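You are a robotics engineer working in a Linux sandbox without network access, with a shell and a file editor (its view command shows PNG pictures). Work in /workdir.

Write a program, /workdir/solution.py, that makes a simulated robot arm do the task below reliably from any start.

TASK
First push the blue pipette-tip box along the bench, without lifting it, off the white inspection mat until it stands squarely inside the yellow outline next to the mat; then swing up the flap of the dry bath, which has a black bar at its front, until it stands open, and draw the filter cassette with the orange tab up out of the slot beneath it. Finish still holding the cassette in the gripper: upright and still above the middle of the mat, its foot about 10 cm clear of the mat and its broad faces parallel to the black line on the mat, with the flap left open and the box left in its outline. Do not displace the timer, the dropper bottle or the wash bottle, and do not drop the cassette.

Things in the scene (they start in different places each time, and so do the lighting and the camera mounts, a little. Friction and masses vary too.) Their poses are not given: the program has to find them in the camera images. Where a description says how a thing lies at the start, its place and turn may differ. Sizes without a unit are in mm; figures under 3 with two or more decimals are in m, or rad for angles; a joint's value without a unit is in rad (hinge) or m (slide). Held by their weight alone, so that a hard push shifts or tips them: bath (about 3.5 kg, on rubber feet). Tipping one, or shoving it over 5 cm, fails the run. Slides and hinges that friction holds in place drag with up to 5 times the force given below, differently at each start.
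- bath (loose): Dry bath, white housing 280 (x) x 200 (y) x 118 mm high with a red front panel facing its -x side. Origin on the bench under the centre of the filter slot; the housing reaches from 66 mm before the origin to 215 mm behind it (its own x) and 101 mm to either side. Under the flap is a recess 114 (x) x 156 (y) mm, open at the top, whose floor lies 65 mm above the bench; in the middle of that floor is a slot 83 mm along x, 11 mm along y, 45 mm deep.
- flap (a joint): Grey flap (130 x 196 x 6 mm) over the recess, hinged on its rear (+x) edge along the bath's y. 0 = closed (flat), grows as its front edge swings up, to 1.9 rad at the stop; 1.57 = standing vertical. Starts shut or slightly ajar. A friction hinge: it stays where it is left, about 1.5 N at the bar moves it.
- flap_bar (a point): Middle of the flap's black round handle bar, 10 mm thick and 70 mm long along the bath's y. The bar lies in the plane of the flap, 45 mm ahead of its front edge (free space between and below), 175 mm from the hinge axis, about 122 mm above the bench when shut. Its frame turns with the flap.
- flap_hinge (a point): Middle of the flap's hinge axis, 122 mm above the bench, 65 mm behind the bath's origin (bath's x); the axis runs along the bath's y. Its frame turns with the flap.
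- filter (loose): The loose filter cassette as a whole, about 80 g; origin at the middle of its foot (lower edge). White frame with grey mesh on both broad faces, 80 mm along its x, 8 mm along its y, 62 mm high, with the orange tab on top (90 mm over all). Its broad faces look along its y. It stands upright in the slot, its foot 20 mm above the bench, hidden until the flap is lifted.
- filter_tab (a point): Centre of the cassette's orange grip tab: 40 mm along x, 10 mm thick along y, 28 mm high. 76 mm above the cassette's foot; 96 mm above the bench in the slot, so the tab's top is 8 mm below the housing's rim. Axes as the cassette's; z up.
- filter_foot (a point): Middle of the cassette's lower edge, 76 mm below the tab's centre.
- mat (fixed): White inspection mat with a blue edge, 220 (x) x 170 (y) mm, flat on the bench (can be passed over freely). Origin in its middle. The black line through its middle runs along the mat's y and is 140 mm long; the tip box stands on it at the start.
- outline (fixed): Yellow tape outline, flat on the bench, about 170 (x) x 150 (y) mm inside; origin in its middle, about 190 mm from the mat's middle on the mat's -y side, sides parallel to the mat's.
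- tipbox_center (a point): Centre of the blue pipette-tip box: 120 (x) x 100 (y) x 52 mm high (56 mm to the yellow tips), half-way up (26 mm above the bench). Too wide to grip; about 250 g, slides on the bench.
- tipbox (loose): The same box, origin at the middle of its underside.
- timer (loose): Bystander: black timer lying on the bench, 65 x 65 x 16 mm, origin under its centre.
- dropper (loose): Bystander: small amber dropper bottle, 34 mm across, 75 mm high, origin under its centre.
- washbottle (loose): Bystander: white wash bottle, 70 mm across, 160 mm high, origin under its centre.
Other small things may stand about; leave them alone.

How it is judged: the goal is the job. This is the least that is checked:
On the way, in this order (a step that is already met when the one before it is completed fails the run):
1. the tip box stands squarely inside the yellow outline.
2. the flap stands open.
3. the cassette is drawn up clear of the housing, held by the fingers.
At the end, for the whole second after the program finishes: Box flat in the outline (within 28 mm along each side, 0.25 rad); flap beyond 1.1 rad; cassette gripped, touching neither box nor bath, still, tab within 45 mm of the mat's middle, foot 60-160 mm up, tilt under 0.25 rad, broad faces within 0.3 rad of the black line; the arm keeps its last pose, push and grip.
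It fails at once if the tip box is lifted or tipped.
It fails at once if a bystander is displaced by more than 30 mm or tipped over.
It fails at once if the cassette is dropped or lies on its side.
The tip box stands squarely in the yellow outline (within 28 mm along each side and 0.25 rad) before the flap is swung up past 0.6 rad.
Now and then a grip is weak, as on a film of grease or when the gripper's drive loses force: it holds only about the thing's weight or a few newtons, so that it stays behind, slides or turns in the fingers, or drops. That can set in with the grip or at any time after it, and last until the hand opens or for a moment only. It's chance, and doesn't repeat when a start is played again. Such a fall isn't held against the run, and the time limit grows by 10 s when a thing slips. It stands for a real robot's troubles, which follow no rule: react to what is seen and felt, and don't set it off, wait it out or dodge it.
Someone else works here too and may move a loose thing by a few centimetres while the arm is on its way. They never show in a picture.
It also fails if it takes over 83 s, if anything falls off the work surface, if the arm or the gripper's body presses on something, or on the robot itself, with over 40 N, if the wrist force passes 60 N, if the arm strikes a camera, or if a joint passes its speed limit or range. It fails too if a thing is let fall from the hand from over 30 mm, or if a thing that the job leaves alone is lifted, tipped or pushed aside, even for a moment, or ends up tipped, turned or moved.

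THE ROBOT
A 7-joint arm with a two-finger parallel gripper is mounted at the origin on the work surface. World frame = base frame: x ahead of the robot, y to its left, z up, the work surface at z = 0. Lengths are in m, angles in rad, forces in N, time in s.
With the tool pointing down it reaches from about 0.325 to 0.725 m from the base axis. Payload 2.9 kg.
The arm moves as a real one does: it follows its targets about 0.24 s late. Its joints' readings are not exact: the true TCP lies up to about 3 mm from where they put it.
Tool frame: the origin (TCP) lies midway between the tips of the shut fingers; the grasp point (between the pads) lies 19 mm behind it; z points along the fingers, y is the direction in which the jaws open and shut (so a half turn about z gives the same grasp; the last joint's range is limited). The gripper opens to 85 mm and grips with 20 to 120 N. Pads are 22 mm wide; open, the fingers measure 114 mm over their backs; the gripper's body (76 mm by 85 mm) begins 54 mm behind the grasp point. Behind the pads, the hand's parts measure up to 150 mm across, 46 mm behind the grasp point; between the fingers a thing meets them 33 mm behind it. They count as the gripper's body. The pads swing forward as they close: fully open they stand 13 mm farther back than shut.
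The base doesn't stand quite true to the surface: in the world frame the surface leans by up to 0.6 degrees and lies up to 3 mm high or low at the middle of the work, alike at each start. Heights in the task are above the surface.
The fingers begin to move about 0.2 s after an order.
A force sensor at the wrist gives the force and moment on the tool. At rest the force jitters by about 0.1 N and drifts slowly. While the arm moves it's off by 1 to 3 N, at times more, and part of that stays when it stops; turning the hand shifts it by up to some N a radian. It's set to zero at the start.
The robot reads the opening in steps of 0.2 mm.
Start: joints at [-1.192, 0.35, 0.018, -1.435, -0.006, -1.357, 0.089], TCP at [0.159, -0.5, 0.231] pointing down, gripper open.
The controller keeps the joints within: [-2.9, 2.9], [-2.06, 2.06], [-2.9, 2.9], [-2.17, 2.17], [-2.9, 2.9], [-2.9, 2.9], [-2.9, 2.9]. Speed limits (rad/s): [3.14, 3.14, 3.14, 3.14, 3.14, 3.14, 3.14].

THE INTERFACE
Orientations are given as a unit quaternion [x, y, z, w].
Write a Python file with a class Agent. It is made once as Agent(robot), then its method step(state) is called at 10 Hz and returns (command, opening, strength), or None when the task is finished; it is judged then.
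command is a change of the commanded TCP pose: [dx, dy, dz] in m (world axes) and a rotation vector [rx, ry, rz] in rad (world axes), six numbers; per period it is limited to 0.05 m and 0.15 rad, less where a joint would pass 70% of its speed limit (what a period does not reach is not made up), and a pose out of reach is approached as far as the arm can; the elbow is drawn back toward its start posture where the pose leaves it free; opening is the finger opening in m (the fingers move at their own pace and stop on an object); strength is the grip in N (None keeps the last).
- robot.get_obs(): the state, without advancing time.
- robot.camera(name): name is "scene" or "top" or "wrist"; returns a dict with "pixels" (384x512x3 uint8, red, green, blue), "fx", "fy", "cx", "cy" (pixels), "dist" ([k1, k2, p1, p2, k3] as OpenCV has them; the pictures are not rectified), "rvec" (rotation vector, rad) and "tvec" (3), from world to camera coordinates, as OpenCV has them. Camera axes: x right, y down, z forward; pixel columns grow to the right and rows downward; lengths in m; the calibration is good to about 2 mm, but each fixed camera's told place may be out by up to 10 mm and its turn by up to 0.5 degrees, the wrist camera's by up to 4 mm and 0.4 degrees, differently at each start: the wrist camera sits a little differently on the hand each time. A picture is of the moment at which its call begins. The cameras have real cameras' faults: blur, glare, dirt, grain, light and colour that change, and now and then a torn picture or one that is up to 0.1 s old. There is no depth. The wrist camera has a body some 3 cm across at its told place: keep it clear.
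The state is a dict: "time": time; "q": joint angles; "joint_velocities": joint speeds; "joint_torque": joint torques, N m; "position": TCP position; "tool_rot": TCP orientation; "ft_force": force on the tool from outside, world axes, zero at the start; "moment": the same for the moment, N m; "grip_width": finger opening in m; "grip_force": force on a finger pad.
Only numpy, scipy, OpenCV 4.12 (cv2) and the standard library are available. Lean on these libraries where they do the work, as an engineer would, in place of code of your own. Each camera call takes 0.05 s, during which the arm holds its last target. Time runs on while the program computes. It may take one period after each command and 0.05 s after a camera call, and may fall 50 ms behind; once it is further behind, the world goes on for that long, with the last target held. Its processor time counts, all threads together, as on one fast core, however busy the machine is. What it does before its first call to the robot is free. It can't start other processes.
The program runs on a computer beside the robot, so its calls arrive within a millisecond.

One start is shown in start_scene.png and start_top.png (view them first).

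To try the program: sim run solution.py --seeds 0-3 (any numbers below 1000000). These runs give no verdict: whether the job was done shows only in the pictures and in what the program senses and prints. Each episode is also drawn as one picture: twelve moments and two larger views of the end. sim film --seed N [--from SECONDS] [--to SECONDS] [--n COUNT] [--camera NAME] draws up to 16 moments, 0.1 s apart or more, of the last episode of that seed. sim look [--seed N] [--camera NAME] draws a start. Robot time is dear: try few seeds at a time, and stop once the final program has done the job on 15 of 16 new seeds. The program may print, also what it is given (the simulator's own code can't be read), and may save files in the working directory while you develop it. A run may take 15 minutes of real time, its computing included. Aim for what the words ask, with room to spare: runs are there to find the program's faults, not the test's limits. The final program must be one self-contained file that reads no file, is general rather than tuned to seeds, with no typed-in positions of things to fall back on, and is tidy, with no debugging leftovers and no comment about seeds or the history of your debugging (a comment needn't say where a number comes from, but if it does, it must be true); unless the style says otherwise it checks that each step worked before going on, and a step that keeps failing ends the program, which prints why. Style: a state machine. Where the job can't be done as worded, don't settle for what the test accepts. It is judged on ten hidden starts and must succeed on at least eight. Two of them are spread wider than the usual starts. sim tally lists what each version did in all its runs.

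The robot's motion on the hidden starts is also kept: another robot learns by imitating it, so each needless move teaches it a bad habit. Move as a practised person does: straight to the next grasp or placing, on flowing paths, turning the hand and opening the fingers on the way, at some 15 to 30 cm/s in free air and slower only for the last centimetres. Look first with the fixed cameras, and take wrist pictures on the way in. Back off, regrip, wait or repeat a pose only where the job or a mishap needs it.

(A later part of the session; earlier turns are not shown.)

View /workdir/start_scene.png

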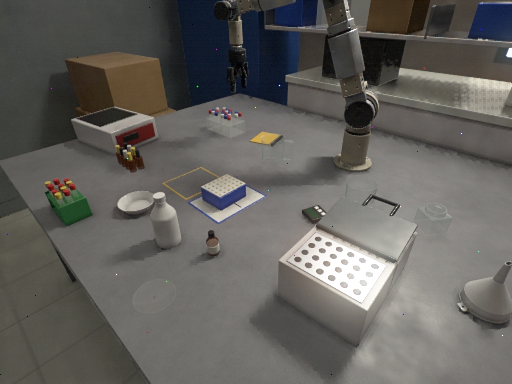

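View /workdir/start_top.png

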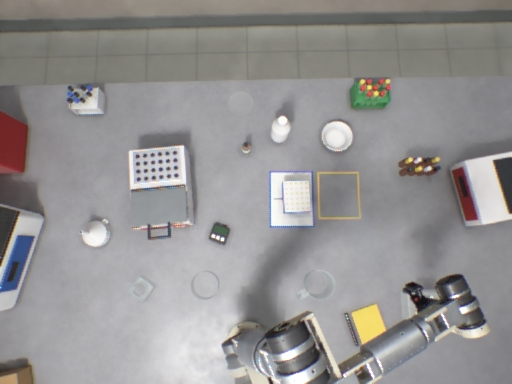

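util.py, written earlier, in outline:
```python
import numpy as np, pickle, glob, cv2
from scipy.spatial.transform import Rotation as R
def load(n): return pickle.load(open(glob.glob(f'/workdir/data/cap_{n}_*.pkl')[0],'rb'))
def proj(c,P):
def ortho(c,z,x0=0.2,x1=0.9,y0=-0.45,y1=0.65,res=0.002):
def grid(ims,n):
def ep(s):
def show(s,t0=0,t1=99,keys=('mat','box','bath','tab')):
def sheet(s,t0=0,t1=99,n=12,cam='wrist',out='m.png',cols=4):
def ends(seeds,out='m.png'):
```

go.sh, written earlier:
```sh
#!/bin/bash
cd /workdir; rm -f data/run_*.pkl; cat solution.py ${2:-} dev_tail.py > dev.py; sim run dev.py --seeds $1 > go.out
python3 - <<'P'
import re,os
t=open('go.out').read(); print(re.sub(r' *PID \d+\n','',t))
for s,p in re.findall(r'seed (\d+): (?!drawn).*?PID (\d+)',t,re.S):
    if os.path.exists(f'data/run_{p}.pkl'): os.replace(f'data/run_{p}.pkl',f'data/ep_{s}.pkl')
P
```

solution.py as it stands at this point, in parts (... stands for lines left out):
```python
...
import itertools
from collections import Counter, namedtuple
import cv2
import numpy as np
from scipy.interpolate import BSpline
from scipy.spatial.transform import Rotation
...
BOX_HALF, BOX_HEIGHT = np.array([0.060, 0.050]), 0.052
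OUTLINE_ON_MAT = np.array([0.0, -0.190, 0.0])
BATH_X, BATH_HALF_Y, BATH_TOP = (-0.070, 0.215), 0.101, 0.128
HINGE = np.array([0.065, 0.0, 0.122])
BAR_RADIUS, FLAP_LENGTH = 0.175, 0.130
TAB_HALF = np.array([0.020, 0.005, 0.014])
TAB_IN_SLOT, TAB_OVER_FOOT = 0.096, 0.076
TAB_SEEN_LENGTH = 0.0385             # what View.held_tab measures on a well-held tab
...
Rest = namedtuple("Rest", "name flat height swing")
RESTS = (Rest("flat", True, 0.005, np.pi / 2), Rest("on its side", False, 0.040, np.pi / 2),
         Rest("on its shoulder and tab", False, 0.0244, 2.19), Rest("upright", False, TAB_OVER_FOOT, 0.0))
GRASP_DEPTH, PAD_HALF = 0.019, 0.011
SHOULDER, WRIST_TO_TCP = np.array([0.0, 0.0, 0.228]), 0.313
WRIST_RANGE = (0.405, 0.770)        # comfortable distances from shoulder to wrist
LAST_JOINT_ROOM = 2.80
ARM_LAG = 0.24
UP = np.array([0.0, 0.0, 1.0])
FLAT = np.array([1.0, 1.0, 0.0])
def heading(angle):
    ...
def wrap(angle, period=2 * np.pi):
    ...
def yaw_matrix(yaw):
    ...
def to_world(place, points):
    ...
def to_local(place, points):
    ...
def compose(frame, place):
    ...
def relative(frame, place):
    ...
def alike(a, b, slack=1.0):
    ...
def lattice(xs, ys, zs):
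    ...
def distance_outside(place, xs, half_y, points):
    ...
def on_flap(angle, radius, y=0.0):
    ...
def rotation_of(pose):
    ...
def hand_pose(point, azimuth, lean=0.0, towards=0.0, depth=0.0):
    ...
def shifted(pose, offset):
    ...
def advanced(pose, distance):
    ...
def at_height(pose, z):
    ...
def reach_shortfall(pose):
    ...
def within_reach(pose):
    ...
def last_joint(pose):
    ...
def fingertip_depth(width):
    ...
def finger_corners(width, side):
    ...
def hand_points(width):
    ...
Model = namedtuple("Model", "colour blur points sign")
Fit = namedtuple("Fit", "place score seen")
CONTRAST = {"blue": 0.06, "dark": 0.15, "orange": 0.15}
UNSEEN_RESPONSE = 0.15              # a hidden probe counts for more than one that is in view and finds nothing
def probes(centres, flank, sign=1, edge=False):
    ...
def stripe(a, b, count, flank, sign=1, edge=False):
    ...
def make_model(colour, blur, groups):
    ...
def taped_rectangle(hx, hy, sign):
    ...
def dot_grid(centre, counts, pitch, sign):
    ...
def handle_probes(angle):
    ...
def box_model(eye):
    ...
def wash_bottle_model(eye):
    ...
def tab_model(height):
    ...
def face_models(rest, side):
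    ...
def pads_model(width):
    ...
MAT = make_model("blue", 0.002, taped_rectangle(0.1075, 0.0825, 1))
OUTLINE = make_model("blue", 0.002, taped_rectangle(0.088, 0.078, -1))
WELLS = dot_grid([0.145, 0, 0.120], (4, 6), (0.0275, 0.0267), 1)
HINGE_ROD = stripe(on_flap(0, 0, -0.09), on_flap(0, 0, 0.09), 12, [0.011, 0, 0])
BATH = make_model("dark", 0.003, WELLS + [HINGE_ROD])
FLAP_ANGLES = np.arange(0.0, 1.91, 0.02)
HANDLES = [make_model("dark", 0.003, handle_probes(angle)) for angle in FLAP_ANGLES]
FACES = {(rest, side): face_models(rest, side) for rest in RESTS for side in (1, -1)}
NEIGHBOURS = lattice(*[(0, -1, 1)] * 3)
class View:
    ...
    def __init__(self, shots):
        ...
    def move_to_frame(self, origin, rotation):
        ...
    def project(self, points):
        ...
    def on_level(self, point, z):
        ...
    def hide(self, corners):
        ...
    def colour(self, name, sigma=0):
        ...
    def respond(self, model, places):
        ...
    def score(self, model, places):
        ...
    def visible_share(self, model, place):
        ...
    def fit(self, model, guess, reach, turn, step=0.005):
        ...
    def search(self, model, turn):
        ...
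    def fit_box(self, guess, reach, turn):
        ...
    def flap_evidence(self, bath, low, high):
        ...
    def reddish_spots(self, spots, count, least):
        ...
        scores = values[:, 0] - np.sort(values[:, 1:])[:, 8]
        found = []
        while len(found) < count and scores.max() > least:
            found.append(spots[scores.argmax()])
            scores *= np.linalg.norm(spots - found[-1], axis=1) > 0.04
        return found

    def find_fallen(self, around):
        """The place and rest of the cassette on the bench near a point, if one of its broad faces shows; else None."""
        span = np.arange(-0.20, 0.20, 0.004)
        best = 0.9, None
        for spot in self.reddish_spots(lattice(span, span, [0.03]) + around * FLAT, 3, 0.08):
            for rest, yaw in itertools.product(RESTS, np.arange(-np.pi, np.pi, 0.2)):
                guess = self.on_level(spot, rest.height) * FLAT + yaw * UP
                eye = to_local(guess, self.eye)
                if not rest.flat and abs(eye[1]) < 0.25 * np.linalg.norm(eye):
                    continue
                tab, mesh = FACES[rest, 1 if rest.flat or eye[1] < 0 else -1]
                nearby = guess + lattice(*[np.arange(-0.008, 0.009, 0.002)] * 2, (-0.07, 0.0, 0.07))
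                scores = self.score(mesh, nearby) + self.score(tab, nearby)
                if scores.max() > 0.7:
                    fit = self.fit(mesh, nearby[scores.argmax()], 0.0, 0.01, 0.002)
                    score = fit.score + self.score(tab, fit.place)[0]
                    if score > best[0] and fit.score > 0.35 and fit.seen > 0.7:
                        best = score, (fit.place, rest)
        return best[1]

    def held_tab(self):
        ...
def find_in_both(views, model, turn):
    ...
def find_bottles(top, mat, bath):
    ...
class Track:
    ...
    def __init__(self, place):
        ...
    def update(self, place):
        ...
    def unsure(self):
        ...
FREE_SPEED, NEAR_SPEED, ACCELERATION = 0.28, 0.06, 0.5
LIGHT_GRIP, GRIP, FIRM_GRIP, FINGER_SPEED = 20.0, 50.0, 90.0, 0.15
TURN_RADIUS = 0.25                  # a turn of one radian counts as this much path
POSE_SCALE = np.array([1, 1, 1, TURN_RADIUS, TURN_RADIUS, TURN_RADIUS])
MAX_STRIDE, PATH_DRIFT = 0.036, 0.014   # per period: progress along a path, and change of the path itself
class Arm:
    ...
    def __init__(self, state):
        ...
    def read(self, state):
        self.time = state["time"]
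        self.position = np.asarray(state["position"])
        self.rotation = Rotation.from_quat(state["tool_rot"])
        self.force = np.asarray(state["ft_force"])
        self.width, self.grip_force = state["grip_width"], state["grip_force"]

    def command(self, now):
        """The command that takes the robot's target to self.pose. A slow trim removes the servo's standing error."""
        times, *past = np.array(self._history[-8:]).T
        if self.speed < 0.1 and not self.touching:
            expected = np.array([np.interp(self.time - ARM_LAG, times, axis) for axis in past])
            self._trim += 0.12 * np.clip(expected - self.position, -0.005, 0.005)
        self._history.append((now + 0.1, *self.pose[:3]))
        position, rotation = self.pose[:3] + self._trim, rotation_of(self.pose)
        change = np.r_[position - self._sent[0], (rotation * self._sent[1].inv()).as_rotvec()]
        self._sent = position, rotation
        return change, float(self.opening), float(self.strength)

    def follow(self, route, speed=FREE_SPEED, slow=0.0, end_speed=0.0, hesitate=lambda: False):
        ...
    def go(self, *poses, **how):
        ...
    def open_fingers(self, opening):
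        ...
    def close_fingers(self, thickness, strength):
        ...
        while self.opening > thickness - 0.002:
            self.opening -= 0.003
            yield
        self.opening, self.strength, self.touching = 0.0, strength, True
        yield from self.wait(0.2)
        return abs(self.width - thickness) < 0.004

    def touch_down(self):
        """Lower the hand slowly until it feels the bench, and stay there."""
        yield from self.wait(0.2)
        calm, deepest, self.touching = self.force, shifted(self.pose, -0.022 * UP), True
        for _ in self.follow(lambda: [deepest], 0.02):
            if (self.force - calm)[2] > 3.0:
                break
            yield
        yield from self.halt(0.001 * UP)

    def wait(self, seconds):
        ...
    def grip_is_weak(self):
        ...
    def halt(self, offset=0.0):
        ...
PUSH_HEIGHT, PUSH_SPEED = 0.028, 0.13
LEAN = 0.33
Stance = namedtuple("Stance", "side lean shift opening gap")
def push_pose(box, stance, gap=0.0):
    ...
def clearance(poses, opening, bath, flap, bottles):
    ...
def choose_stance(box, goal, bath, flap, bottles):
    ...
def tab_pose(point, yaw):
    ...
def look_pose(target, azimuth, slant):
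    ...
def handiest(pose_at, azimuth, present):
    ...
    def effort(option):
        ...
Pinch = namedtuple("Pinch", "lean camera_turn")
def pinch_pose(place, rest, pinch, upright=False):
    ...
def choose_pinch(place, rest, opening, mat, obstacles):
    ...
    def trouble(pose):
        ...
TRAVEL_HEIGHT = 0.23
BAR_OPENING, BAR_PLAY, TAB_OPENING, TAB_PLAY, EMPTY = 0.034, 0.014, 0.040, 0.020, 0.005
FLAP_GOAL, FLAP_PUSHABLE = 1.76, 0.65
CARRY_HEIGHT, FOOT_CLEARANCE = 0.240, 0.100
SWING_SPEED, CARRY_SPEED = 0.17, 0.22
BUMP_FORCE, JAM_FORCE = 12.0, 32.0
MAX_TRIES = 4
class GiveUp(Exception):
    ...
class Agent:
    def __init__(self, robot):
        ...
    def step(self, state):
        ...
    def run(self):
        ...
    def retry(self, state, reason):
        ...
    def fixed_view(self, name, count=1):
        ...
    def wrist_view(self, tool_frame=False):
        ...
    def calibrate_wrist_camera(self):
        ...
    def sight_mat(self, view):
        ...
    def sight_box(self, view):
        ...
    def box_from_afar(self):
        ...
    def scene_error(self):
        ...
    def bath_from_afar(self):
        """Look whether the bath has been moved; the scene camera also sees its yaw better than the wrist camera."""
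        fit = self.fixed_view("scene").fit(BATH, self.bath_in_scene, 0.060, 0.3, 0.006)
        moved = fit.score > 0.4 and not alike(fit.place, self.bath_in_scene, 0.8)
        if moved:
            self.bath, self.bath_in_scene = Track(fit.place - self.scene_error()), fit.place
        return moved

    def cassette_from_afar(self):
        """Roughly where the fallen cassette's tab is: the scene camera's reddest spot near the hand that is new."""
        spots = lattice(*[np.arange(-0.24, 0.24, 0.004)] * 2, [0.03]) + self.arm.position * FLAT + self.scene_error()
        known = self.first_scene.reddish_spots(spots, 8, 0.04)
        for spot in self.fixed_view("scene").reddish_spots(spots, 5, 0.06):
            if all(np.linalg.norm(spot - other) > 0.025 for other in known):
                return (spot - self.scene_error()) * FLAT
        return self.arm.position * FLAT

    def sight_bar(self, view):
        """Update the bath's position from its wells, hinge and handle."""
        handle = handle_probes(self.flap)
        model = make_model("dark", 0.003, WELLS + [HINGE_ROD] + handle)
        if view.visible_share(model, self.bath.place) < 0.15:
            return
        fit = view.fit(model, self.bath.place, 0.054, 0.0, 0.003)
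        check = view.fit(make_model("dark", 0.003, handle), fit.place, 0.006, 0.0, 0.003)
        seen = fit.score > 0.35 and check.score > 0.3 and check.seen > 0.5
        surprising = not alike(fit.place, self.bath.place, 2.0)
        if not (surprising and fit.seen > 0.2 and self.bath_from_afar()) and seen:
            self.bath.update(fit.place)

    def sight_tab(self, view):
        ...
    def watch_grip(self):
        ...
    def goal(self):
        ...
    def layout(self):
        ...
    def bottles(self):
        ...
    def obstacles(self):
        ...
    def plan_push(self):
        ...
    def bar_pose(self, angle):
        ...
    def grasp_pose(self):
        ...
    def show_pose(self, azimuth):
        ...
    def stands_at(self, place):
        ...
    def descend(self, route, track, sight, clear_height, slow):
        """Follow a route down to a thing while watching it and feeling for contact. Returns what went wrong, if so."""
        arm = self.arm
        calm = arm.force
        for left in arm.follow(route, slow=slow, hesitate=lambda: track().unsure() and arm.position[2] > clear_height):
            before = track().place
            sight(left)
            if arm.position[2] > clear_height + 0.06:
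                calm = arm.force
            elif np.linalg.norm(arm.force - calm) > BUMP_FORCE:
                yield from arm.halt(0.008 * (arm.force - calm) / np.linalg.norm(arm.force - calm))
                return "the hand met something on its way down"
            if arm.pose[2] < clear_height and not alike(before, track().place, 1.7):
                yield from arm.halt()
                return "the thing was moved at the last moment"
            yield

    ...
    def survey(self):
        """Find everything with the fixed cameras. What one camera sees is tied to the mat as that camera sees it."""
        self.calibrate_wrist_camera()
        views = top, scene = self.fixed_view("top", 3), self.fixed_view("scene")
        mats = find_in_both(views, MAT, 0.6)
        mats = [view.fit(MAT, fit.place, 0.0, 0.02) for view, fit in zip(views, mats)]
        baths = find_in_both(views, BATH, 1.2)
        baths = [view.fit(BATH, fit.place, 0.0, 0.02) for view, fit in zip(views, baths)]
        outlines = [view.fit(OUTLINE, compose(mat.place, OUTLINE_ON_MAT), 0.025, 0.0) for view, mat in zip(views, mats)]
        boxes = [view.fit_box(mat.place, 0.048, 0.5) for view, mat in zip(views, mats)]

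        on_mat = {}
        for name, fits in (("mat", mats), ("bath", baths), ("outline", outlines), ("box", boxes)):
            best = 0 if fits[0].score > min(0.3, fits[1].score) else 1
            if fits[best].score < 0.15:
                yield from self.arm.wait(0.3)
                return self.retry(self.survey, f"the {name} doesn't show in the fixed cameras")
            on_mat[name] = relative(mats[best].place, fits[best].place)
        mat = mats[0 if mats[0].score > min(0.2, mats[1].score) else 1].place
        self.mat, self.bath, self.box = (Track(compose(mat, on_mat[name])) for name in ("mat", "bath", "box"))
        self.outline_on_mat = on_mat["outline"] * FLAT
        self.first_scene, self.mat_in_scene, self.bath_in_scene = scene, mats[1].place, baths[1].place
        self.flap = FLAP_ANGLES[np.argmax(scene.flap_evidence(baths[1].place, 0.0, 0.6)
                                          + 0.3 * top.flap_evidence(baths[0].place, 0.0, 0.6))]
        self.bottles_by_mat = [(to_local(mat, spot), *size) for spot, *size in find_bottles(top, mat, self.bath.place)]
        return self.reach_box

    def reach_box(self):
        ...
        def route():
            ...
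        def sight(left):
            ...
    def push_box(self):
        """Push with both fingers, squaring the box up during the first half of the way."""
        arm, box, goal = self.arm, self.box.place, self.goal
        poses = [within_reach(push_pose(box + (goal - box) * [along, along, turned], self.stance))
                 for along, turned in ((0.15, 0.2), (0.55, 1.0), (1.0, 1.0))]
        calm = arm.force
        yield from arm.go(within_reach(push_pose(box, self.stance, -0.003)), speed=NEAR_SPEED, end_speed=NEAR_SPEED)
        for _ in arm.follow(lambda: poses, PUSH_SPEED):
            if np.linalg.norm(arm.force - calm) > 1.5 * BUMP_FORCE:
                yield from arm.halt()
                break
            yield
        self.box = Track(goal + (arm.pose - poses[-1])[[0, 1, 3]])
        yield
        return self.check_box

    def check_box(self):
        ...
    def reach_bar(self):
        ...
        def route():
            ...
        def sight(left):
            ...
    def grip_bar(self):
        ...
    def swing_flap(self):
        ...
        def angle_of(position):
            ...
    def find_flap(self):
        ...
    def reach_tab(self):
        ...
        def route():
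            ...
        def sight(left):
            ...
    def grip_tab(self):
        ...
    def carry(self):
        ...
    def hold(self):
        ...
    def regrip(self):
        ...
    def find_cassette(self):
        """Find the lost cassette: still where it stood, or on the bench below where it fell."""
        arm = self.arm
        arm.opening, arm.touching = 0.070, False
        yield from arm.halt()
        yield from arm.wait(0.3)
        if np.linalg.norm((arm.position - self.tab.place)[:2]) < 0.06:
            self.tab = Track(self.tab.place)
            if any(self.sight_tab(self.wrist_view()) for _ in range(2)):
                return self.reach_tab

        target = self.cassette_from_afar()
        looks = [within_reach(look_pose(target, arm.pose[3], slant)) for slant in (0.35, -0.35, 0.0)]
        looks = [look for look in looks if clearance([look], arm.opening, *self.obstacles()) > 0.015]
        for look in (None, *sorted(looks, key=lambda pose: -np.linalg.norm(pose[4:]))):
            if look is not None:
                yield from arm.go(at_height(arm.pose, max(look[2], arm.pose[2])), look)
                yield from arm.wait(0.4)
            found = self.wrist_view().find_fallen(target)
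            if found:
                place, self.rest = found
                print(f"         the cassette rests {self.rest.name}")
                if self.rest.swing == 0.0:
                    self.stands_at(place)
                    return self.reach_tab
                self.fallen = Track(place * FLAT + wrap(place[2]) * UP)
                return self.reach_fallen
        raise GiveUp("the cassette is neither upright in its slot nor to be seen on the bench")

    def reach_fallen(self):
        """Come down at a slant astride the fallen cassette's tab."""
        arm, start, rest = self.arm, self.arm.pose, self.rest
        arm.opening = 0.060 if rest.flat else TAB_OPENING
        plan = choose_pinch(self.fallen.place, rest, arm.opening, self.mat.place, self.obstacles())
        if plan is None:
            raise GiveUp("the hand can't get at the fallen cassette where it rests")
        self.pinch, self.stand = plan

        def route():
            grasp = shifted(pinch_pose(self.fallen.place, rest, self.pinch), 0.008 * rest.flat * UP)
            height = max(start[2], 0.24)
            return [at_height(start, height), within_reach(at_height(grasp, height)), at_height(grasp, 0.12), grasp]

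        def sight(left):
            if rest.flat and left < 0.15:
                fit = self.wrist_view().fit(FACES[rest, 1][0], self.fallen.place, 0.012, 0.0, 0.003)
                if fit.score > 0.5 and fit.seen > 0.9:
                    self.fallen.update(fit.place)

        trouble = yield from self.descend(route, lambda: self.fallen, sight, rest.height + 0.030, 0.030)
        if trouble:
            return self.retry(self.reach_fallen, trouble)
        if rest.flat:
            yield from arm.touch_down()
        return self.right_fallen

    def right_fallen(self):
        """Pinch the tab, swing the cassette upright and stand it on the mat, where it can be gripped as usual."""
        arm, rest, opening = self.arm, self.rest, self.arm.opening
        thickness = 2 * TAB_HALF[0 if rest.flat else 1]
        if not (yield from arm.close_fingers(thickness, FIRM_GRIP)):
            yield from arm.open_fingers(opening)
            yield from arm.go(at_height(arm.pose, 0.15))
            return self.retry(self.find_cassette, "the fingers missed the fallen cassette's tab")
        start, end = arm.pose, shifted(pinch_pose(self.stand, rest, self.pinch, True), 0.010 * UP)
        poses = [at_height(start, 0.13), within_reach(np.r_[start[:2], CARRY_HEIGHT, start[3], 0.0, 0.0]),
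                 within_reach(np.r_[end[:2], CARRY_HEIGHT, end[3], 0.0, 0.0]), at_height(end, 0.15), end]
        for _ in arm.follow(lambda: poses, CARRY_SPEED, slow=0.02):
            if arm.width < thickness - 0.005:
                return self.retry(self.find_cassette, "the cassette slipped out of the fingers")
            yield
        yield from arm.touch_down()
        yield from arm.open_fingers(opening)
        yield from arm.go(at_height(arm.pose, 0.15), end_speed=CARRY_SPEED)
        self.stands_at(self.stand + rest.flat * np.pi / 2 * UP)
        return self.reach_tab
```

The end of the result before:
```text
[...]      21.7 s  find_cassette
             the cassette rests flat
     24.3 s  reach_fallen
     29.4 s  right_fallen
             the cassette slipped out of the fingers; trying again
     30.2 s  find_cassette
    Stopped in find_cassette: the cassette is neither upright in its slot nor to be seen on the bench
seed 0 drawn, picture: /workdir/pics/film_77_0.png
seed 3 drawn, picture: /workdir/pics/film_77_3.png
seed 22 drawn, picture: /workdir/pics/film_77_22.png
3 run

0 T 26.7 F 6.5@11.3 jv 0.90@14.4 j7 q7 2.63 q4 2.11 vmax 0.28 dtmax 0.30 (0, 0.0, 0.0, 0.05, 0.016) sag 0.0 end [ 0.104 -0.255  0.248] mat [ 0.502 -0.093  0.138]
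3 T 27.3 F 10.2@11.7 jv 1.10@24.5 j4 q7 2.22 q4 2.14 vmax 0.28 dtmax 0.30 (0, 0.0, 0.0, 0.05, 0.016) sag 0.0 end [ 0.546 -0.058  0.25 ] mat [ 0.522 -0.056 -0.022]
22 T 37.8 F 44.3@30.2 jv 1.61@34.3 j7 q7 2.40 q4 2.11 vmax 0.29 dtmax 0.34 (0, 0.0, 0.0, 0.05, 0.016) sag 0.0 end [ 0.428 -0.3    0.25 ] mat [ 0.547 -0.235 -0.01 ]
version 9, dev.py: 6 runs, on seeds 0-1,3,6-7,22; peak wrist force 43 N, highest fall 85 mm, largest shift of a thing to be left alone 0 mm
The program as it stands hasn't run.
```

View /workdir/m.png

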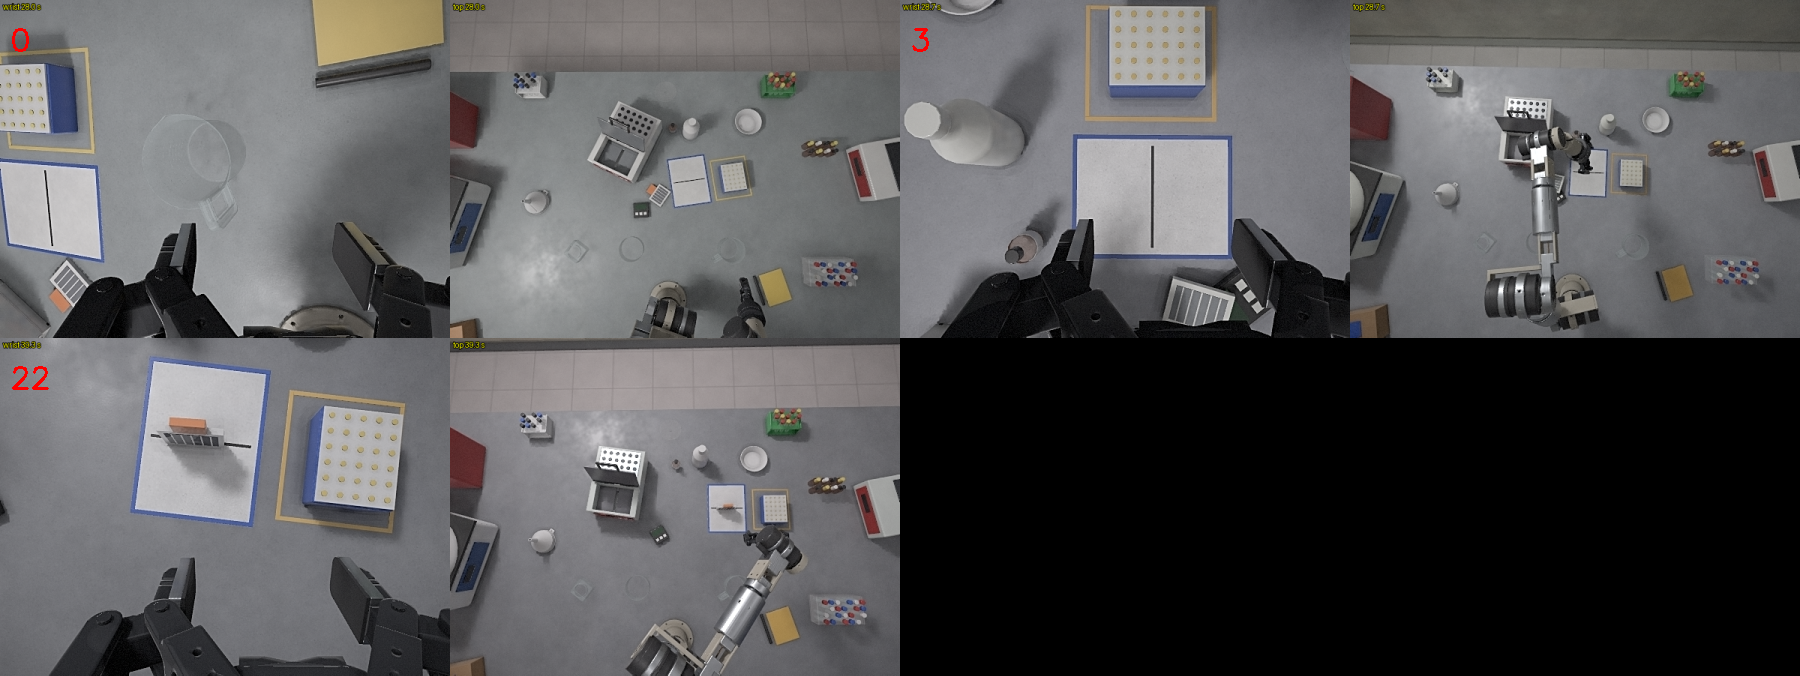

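```bash
cd /workdir && sim film --seed 22 --from 28 --to 31 --n 16 --camera wrist; python3 -c "
from util import *
show(22,27.5,31.5,())
ims=[]
for s in (0,3,22):
    L,P=ep(s); S=[p for p in P if p[0]=='scene']
    for p in (S[0],S[-1]): ims.append(cv2.resize(p[2]['pixels'][100:340,60:380,::-1],None,fx=2,fy=2))
cv2.imwrite('m.png',grid(ims,2))"; ls -t pics | head -2
```

View /workdir/m.png

```text
picture: /workdir/pics/part_0_22.png
27.62 [ 0.584 -0.223  0.021  0.109] [ 0.586 -0.22   0.051] F [ 0.3 -0.1 -0.3] w 60.1 0
27.77 [ 0.584 -0.223  0.012  0.109] [ 0.584 -0.221  0.037] F [ 0.3 -0.5 -0.1] w 60.1 0
27.93 [ 0.584 -0.223  0.011  0.109] [ 0.584 -0.222  0.026] F [ 0.9 -0.4  0.3] w 60.1 0
28.07 [ 0.584 -0.223  0.011  0.109] [ 0.583 -0.222  0.016] F [0.2 0.4 0.3] w 60.1 0
28.18 [ 0.584 -0.223  0.011  0.109] [ 0.583 -0.222  0.012] F [ 0.1 -0.6  0.2] w 60.1 0
28.27 [ 0.584 -0.223  0.009  0.109] [ 0.583 -0.222  0.01 ] F [ 0.2 -0.1  0.1] w 60.1 0
28.38 [ 0.584 -0.223  0.007  0.109] [ 0.583 -0.222  0.009] F [ 0.2 -0.4  0.1] w 60.1 0
28.48 [ 0.584 -0.223  0.005  0.109] [ 0.583 -0.223  0.008] F [ 0.3 -0.2  0.3] w 60.1 0
28.57 [ 0.584 -0.223  0.003  0.109] [ 0.583 -0.223  0.007] F [ 0.5 -0.3  0. ] w 60.1 0
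28.68 [ 0.584 -0.223  0.001  0.109] [ 0.583 -0.223  0.005] F [ 0.2 -0.6  0. ] w 60.1 0
28.77 [ 0.584 -0.223 -0.001  0.109] [ 0.583 -0.223  0.003] F [ 0.3 -0.4  0. ] w 60.1 0
28.88 [ 0.584 -0.223 -0.003  0.109] [ 0.583 -0.223  0.001] F [ 0.5 -0.5  0.1] w 60.1 0
28.98 [ 0.584 -0.223 -0.005  0.109] [ 0.583 -0.224 -0.001] F [ 0.7 -0.4  0.1] w 60.1 0
29.07 [ 0.584 -0.223 -0.007  0.109] [ 0.583 -0.224 -0.003] F [ 0.3 -0.5  0.2] w 60.1 0
29.18 [ 0.583 -0.224 -0.002  0.109] [ 0.583 -0.224 -0.003] F [0.9 0.8 9.3] w 60.1 5
29.27 [ 0.583 -0.224 -0.002  0.109] [ 0.583 -0.224 -0.003] F [-0.2  0.2 14. ] w 60.1 7
29.38 [ 0.583 -0.224 -0.002  0.109] [ 0.583 -0.224 -0.004] F [ 0.5  0.9 15.9] w 60.1 8
29.48 [ 0.583 -0.224 -0.002  0.109] [ 0.583 -0.224 -0.004] F [ 1.2 -0.  17.1] w 60.1 8
29.57 [ 0.583 -0.224 -0.002  0.109] [ 0.583 -0.224 -0.004] F [ 1.8 -0.1 17.8] w 60.1 9
29.68 [ 0.583 -0.224 -0.002  0.109] [ 0.583 -0.221 -0.002] F [-3.4  4.3 34.8] w 51.3 18
29.77 [ 0.583 -0.224 -0.002  0.109] [ 0.583 -0.22  -0.002] F [-1.9  9.8 34.2] w 48.4 17
29.88 [ 0.583 -0.224 -0.002  0.109] [ 0.583 -0.22  -0.002] F [-1.8  8.3 34.4] w 48.4 17
29.98 [ 0.583 -0.224 -0.002  0.109] [ 0.584 -0.22  -0.001] F [-2.4  8.1 39.6] w 41.5 20
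30.07 [ 0.583 -0.224  0.003  0.109] [ 0.584 -0.22  -0.   ] F [-0.6  5.3 39.6] w 38.5 20
30.18 [ 0.585 -0.22   0.001  0.109] [ 0.585 -0.22   0.001] F [-0.   6.5 43.8] w 25.3 21
30.27 [ 0.585 -0.22   0.001  0.109] [ 0.585 -0.221  0.001] F [ 1.7  5.5 35.4] w 10.0 18
30.38 [ 0.585 -0.22   0.001  0.109] [ 0.585 -0.222  0.001] F [ 1.9  5.3 30.2] w 0.4 15
30.48 [ 0.585 -0.22   0.001  0.109] [ 0.585 -0.227  0.001] F [ 8.7 -2.8 22. ] w 13.6 10
30.57 [ 0.585 -0.22   0.001  0.109] [ 0.585 -0.235  0.001] F [14.4 -6.1 12.1] w 28.6 6
30.68 [ 0.585 -0.22   0.006  0.109] [ 0.582 -0.235  0.   ] F [ 1.2 -7.   7.4] w 43.5 4
30.93 [ 0.584 -0.22   0.024  0.109] [ 0.585 -0.218 -0.004] F [-0.2  0.1 -0.2] w 69.9 0
31.02 [ 0.583 -0.22   0.042  0.109] [ 0.583 -0.217 -0.003] F [ 0.4 -0.3  0.5] w 69.9 0
31.12 [ 0.581 -0.219  0.064  0.109] [ 0.58  -0.219 -0.   ] F [ 0.2 -0.5 -0.9] w 69.9 0
31.23 [ 0.578 -0.217  0.091  0.109] [ 0.578 -0.221  0.013] F [-0.1 -1.  -0.9] w 69.9 0
31.32 [ 0.572 -0.213  0.118  0.109] [ 0.579 -0.219  0.032] F [ 1.2 -0.4 -0.2] w 69.9 0
31.43 [ 0.564 -0.209  0.143  0.109] [ 0.58  -0.218  0.054] F [ 0.9  0.5 -0.6] w 69.9 0
part_0_22.png
film_77_22.png
```

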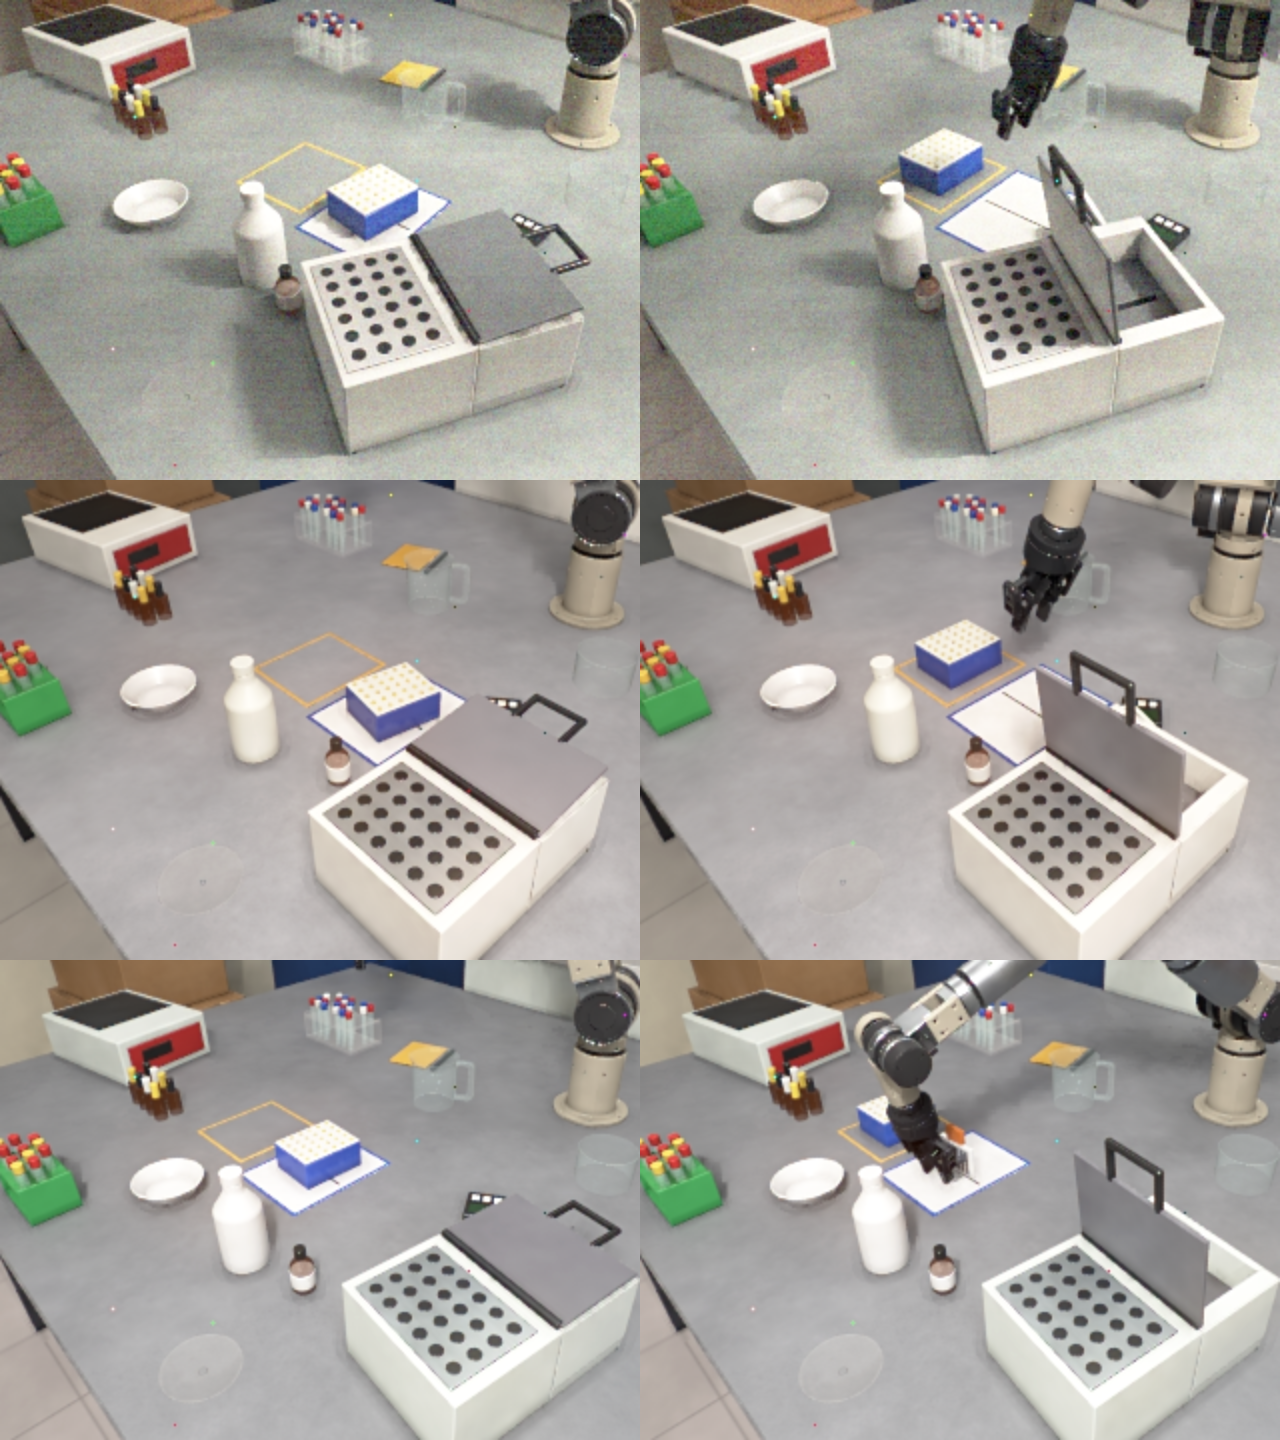

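```bash
cd /workdir && python3 - <<'E'
t=open('solution.py').read()
a=t.index('    def cassette_from_afar'); b=t.index('    def sight_bar')
t=t[:a]+t[b:]
t=t.replace('self.first_scene, self.mat_in_scene, self.bath_in_scene = scene, mats','self.mat_in_scene, self.bath_in_scene = mats')
a=t.index('        target = self.cassette_from_afar()'); b=t.index('            if found:')
t=t[:a]+'''        slants = sorted((0.35, -0.35), key=lambda slant: abs(reach_shortfall(look_pose(fell_at, azimuth, slant))))
        for slant in (0.0, *slants):
            look = within_reach(look_pose(fell_at, azimuth, slant))
            if clearance([look], arm.opening, *self.obstacles()) < 0.015:
                look = within_reach(at_height(look, 0.33))
            yield from arm.go(at_height(arm.pose, max(look[2], arm.pose[2])), look)
            yield from arm.wait(0.4)
            # From one side a standing cassette can pass for a flat one, and from above it shows no face.
            found = self.wrist_view().find_fallen(fell_at, [rest for rest in RESTS if rest.flat == (slant == 0)])
'''+t[b:]
t=t.replace('''        arm.opening, arm.touching = 0.070, False
''','''        fell_at, azimuth = arm.earlier(0.4) * FLAT, arm.pose[3]
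        arm.opening, arm.touching = 0.070, False
''')
t=t.replace('''        yield from arm.halt()
        yield from arm.wait(0.3)
        if np.linalg.norm((arm.position - self.tab.place)[:2]) < 0.06:
            self.tab''','''        yield from arm.halt()
        if np.linalg.norm((arm.position - self.tab.place)[:2]) < 0.06:
            yield from arm.wait(0.3)
            self.tab''')
t=t.replace('def find_fallen(self, around):','def find_fallen(self, around, rests):').replace('itertools.product(RESTS, np.arange(-np.pi','itertools.product(rests, np.arange(-np.pi')
t=t.replace('''    def command(self, now):
        """The command that takes the robot's target to self.pose. A slow trim removes the servo's standing error."""
        times, *past = np.array(self._history[-8:]).T
        if self.speed < 0.1 and not self.touching:
            expected = np.array([np.interp(self.time - ARM_LAG, times, axis) for axis in past])
            self._trim += 0.12 * np.clip(expected - self.position, -0.005, 0.005)
''','''    def earlier(self, seconds):
        """Where the TCP should have been some time ago, going by its targets."""
        times, *axes = np.array(self._history[-12:]).T
        return np.array([np.interp(self.time - ARM_LAG - seconds, times, axis) for axis in axes])

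    def command(self, now):
        """The command that takes the robot's target to self.pose. A slow trim removes the servo's standing error."""
        if self.speed < 0.1 and not self.touching:
            self._trim += 0.12 * np.clip(self.earlier(0.0) - self.position, -0.005, 0.005)
''')
t=t.replace('''    def touch_down(self):
        """Lower the hand slowly until it feels the bench, and stay there."""''','''    def touch_down(self, rebound):
        """Lower the hand slowly until it feels the bench, and stay a little above there."""''').replace('yield from self.halt(0.001 * UP)','yield from self.halt(rebound * UP)')
t=t.replace('''            yield from arm.touch_down()
        return self.right''','''            yield from arm.touch_down(0.005)        # room for the pads to swing forward
        return self.right''').replace('yield from arm.touch_down()','yield from arm.touch_down(0.002)')
t=t.replace('arm.opening = 0.060 if rest.flat','arm.opening = 0.056 if rest.flat')
open('solution.py','w').write(t)
E
./go.sh 0,2,22 hack_drop.py | grep -v -E "^ +[0-9]\.[0-9] s|box is off"; python3 -c "
from util import *
stats([0,2,22]); ends([0,2,22])"; sim tally | tail -2
```

View /workdir/m.png

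```text
seed 0: ran (25.4 s, 0.25 s of it while the program computed)
  peaks (forces smoothed over 0.04 s; joint_speed as a share of its limit): {'wrist_N': 8.37, 'joint_speed': 0.29}
  printed:
     10.0 s  grip_bar
     10.8 s  swing_flap
     13.1 s  reach_tab
     16.4 s  grip_tab
     17.3 s  carry
     20.3 s  hold
             the cassette slipped out of the fingers; trying again
     20.4 s  find_cassette
             the cassette rests on its shoulder and tab
     23.9 s  reach_fallen
    Stopped in reach_fallen: the hand can't get at the fallen cassette where it rests
seed 2: ran (25.13 s, 0.13 s of it while the program computed)
  peaks (forces smoothed over 0.04 s; joint_speed as a share of its limit): {'wrist_N': 16.35, 'joint_speed': 0.29}
  printed:
     10.7 s  grip_bar
     11.5 s  swing_flap
     13.8 s  reach_tab
     17.1 s  grip_tab
     18.0 s  carry
     21.7 s  hold
             the cassette slipped out of the fingers; trying again
     22.0 s  find_cassette
             the cassette rests flat
     23.7 s  reach_fallen
    Stopped in reach_fallen: the hand can't get at the fallen cassette where it rests
seed 22: ran (40.78 s, 0.17 s of it while the program computed)
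  peaks (forces smoothed over 0.04 s; joint_speed as a share of its limit): {'wrist_N': 15.97, 'joint_speed': 0.7}
  printed:
     10.3 s  grip_bar
     11.1 s  swing_flap
     13.5 s  reach_tab
     16.7 s  grip_tab
     17.6 s  carry
     21.5 s  hold
             the cassette slipped out of the fingers; trying again
     21.7 s  find_cassette
             the cassette rests flat
     23.5 s  reach_fallen
     27.9 s  right_fallen
     33.9 s  reach_tab
     36.9 s  grip_tab
     37.8 s  carry
     39.0 s  hold
     39.5 s  done: holding the cassette over the mat
seed 0 drawn, picture: /workdir/pics/film_80_0.png
seed 2 drawn, picture: /workdir/pics/film_80_2.png
seed 22 drawn, picture: /workdir/pics/film_80_22.png
3 run

0 T 23.9 F 7.0@11.3 jv 0.90@14.4 j7 q7 2.63 q4 2.14 vmax 0.28 dtmax 0.15 (0, 0.0, 0.0, 0.05, 0.016) sag 0.0 end [ 0.324 -0.016  0.25 ] mat [ 0.502 -0.093  0.138]
2 T 23.7 F 17.0@12.9 jv 0.91@15.1 j7 q7 2.51 q4 1.60 vmax 0.30 dtmax 0.15 (0, 0.0, 0.0, 0.05, 0.016) sag 0.0 end [ 0.594 -0.048  0.25 ] mat [ 0.602 -0.138 -0.019]
22 T 39.5 F 15.6@28.7 jv 2.19@35.1 j7 q7 2.70 q4 1.96 vmax 0.29 dtmax 0.21 (0, 0.0, 0.0, 0.05, 0.016) sag 0.0 end [ 0.546 -0.24   0.158] mat [ 0.547 -0.235 -0.01 ]
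version 10, dev.py: 3 runs, on seeds 0,2,22; peak wrist force 16 N, highest fall 85 mm, largest shift of a thing to be left alone 0 mm
The program as it stands hasn't run.
```

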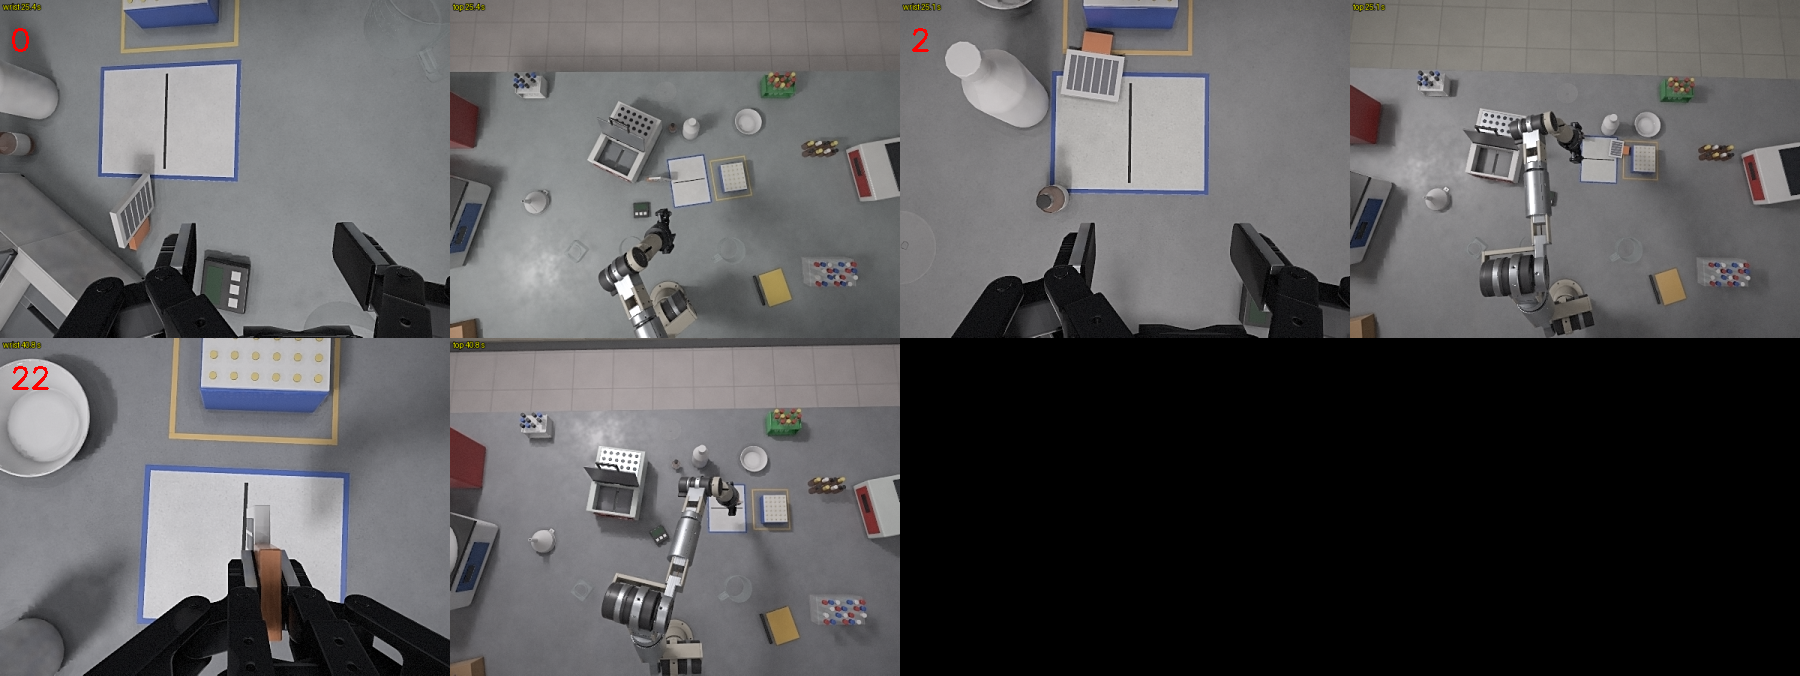

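```bash
cd /workdir && cat > hack_mix.py <<'E'

_A0=Agent
class Agent(_A0):
    def step(s,st):
        d=s.__dict__.setdefault('_h',{})
        z=st['position'][2]
        if hasattr(s,'stance') and 'box' not in d and z<0.17:
            d['box']=1; s.box.place=s.box.place+[0.025,-0.02,0.12]; print('HACK box',st['time'])
        if s.bar_side and 'bath' not in d and s.bath.sightings>=1:
            d['bath']=1; e=np.array([0.02,0.025,0.06]); s.bath.place=s.bath.place+e; s.bath_in_scene=s.bath_in_scene+e; print('HACK bath',st['time'])
        if hasattr(s,'sag') and 'loose' not in d and np.linalg.norm(s.arm.position[:2]-s.mat.place[:2])<0.03:
            d['loose']=1; s.fronts[:3]=[f+0.004 for f in s.fronts[:3]]; print('HACK loose')
        out=super().step(st)
        if out and hasattr(s,'calm') and 'bar' not in d and z>0.15 and s.arm.touching: d['bar']=st['time']; print('HACK bar',st['time'])
        if out and 'bar' in d and st['time']<d['bar']+0.5: out=(out[0],0.035,out[2])
        return out
E
./go.sh 8,19,26 hack_mix.py; python3 -c "
from util import *
stats([8,19,26]); ends([8,19,26])
L,_=ep(22); l=L[-1]
from solution import *
print((rotation_of(l['pose'])*R.from_quat(l['st']['tool_rot']).inv()).as_rotvec())
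"; sim tally | tail -2
```

View /workdir/m.png

```text
seed 8: ran (30.69 s, 0.09 s of it while the program computed)
  peaks (forces smoothed over 0.04 s; joint_speed as a share of its limit): {'wrist_N': 33.14, 'joint_speed': 0.4}
  printed:
      0.0 s  survey
      0.0 s  reach_box
    HACK box 3.1917
      4.6 s  push_box
      6.7 s  check_box
             the box is off by 1 mm, -0 mm and -0.01 rad
      7.5 s  reach_bar
    HACK bath 9.3917
     10.6 s  grip_bar
     11.4 s  swing_flap
    HACK bar 12.0917
             the flap binds; trying again
     13.1 s  find_flap
             the flap stands at 0.94 rad
     14.3 s  reach_bar
     15.7 s  grip_bar
     16.5 s  swing_flap
     17.8 s  reach_tab
     21.1 s  grip_tab
     22.0 s  carry
     25.3 s  hold
    HACK loose
             the cassette is working loose; trying again
     25.7 s  regrip
     27.2 s  grip_tab
     28.0 s  carry
     28.9 s  hold
     29.4 s  done: holding the cassette over the mat
seed 19: ran (33.19 s, 0.24 s of it while the program computed)
  peaks (forces smoothed over 0.04 s; joint_speed as a share of its limit): {'wrist_N': 15.25, 'joint_speed': 0.28}
  printed:
      0.0 s  survey
      0.0 s  reach_box
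    HACK box 3.5417
      5.3 s  push_box
      7.5 s  check_box
             the box is off by -2 mm, -1 mm and -0.00 rad
      8.2 s  reach_bar
    HACK bath 10.2917
     11.5 s  grip_bar
     12.3 s  swing_flap
    HACK bar 12.9917
             the tab doesn't show behind the flap; trying again
     14.6 s  find_flap
             the flap stands at 0.52 rad
     15.4 s  reach_bar
     17.8 s  grip_bar
     18.6 s  swing_flap
     20.4 s  reach_tab
     23.6 s  grip_tab
     24.5 s  carry
     27.7 s  hold
    HACK loose
             the cassette is working loose; trying again
     28.2 s  regrip
     29.7 s  grip_tab
     30.5 s  carry
     31.4 s  hold
     31.9 s  done: holding the cassette over the mat
seed 26: ran (28.14 s, 0.19 s of it while the program computed)
  peaks (forces smoothed over 0.04 s; joint_speed as a share of its limit): {'wrist_N': 31.11, 'joint_speed': 0.41}
  printed:
      0.0 s  survey
      0.0 s  reach_box
    HACK box 3.2417
      4.7 s  push_box
      6.8 s  check_box
             the box is off by -2 mm, -1 mm and -0.02 rad
      7.5 s  reach_bar
    HACK bath 9.4917
     10.6 s  grip_bar
     11.4 s  swing_flap
    HACK bar 12.0417
     13.7 s  reach_tab
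     17.0 s  grip_tab
     17.9 s  carry
     21.2 s  hold
    HACK loose
             the cassette is working loose; trying again
     21.6 s  regrip
     23.1 s  grip_tab
     23.9 s  carry
             the grip gave way; trying again
     24.3 s  regrip
     24.7 s  grip_tab
     25.5 s  carry
     26.4 s  hold
     26.8 s  done: holding the cassette over the mat
seed 8 drawn, picture: /workdir/pics/film_83_8.png
seed 19 drawn, picture: /workdir/pics/film_83_19.png
seed 26 drawn, picture: /workdir/pics/film_83_26.png
3 run

8 T 29.4 F 31.9@12.9 jv 1.18@23.8 j7 q7 2.19 q4 1.80 vmax 0.29 dtmax 0.35 (0, 0.0, 0.0, 0.05, 0.016) sag 0.0 end [ 0.503 -0.077  0.157] mat [ 0.503 -0.083 -0.131]
19 T 31.9 F 14.3@19.3 jv 0.90@21.7 j7 q7 2.58 q4 1.74 vmax 0.31 dtmax 0.35 (0, 0.0, 0.0, 0.05, 0.016) sag 0.0 end [ 0.618 -0.125  0.157] mat [ 0.618 -0.119 -0.029]
26 T 26.8 F 18.7@12.7 jv 1.20@19.4 j7 q7 2.18 q4 1.94 vmax 0.28 dtmax 0.20 (0, 0.0, 0.0, 0.05, 0.016) sag 0.0 end [ 0.509 -0.127  0.157] mat [ 0.511 -0.133  0.183]
[ 0.02   0.011 -0.045]
version 11, dev.py: 3 runs, on seeds 8,19,26; peak wrist force 33 N, highest fall 1 mm, largest shift of a thing to be left alone 0 mm
The program as it stands hasn't run.
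```

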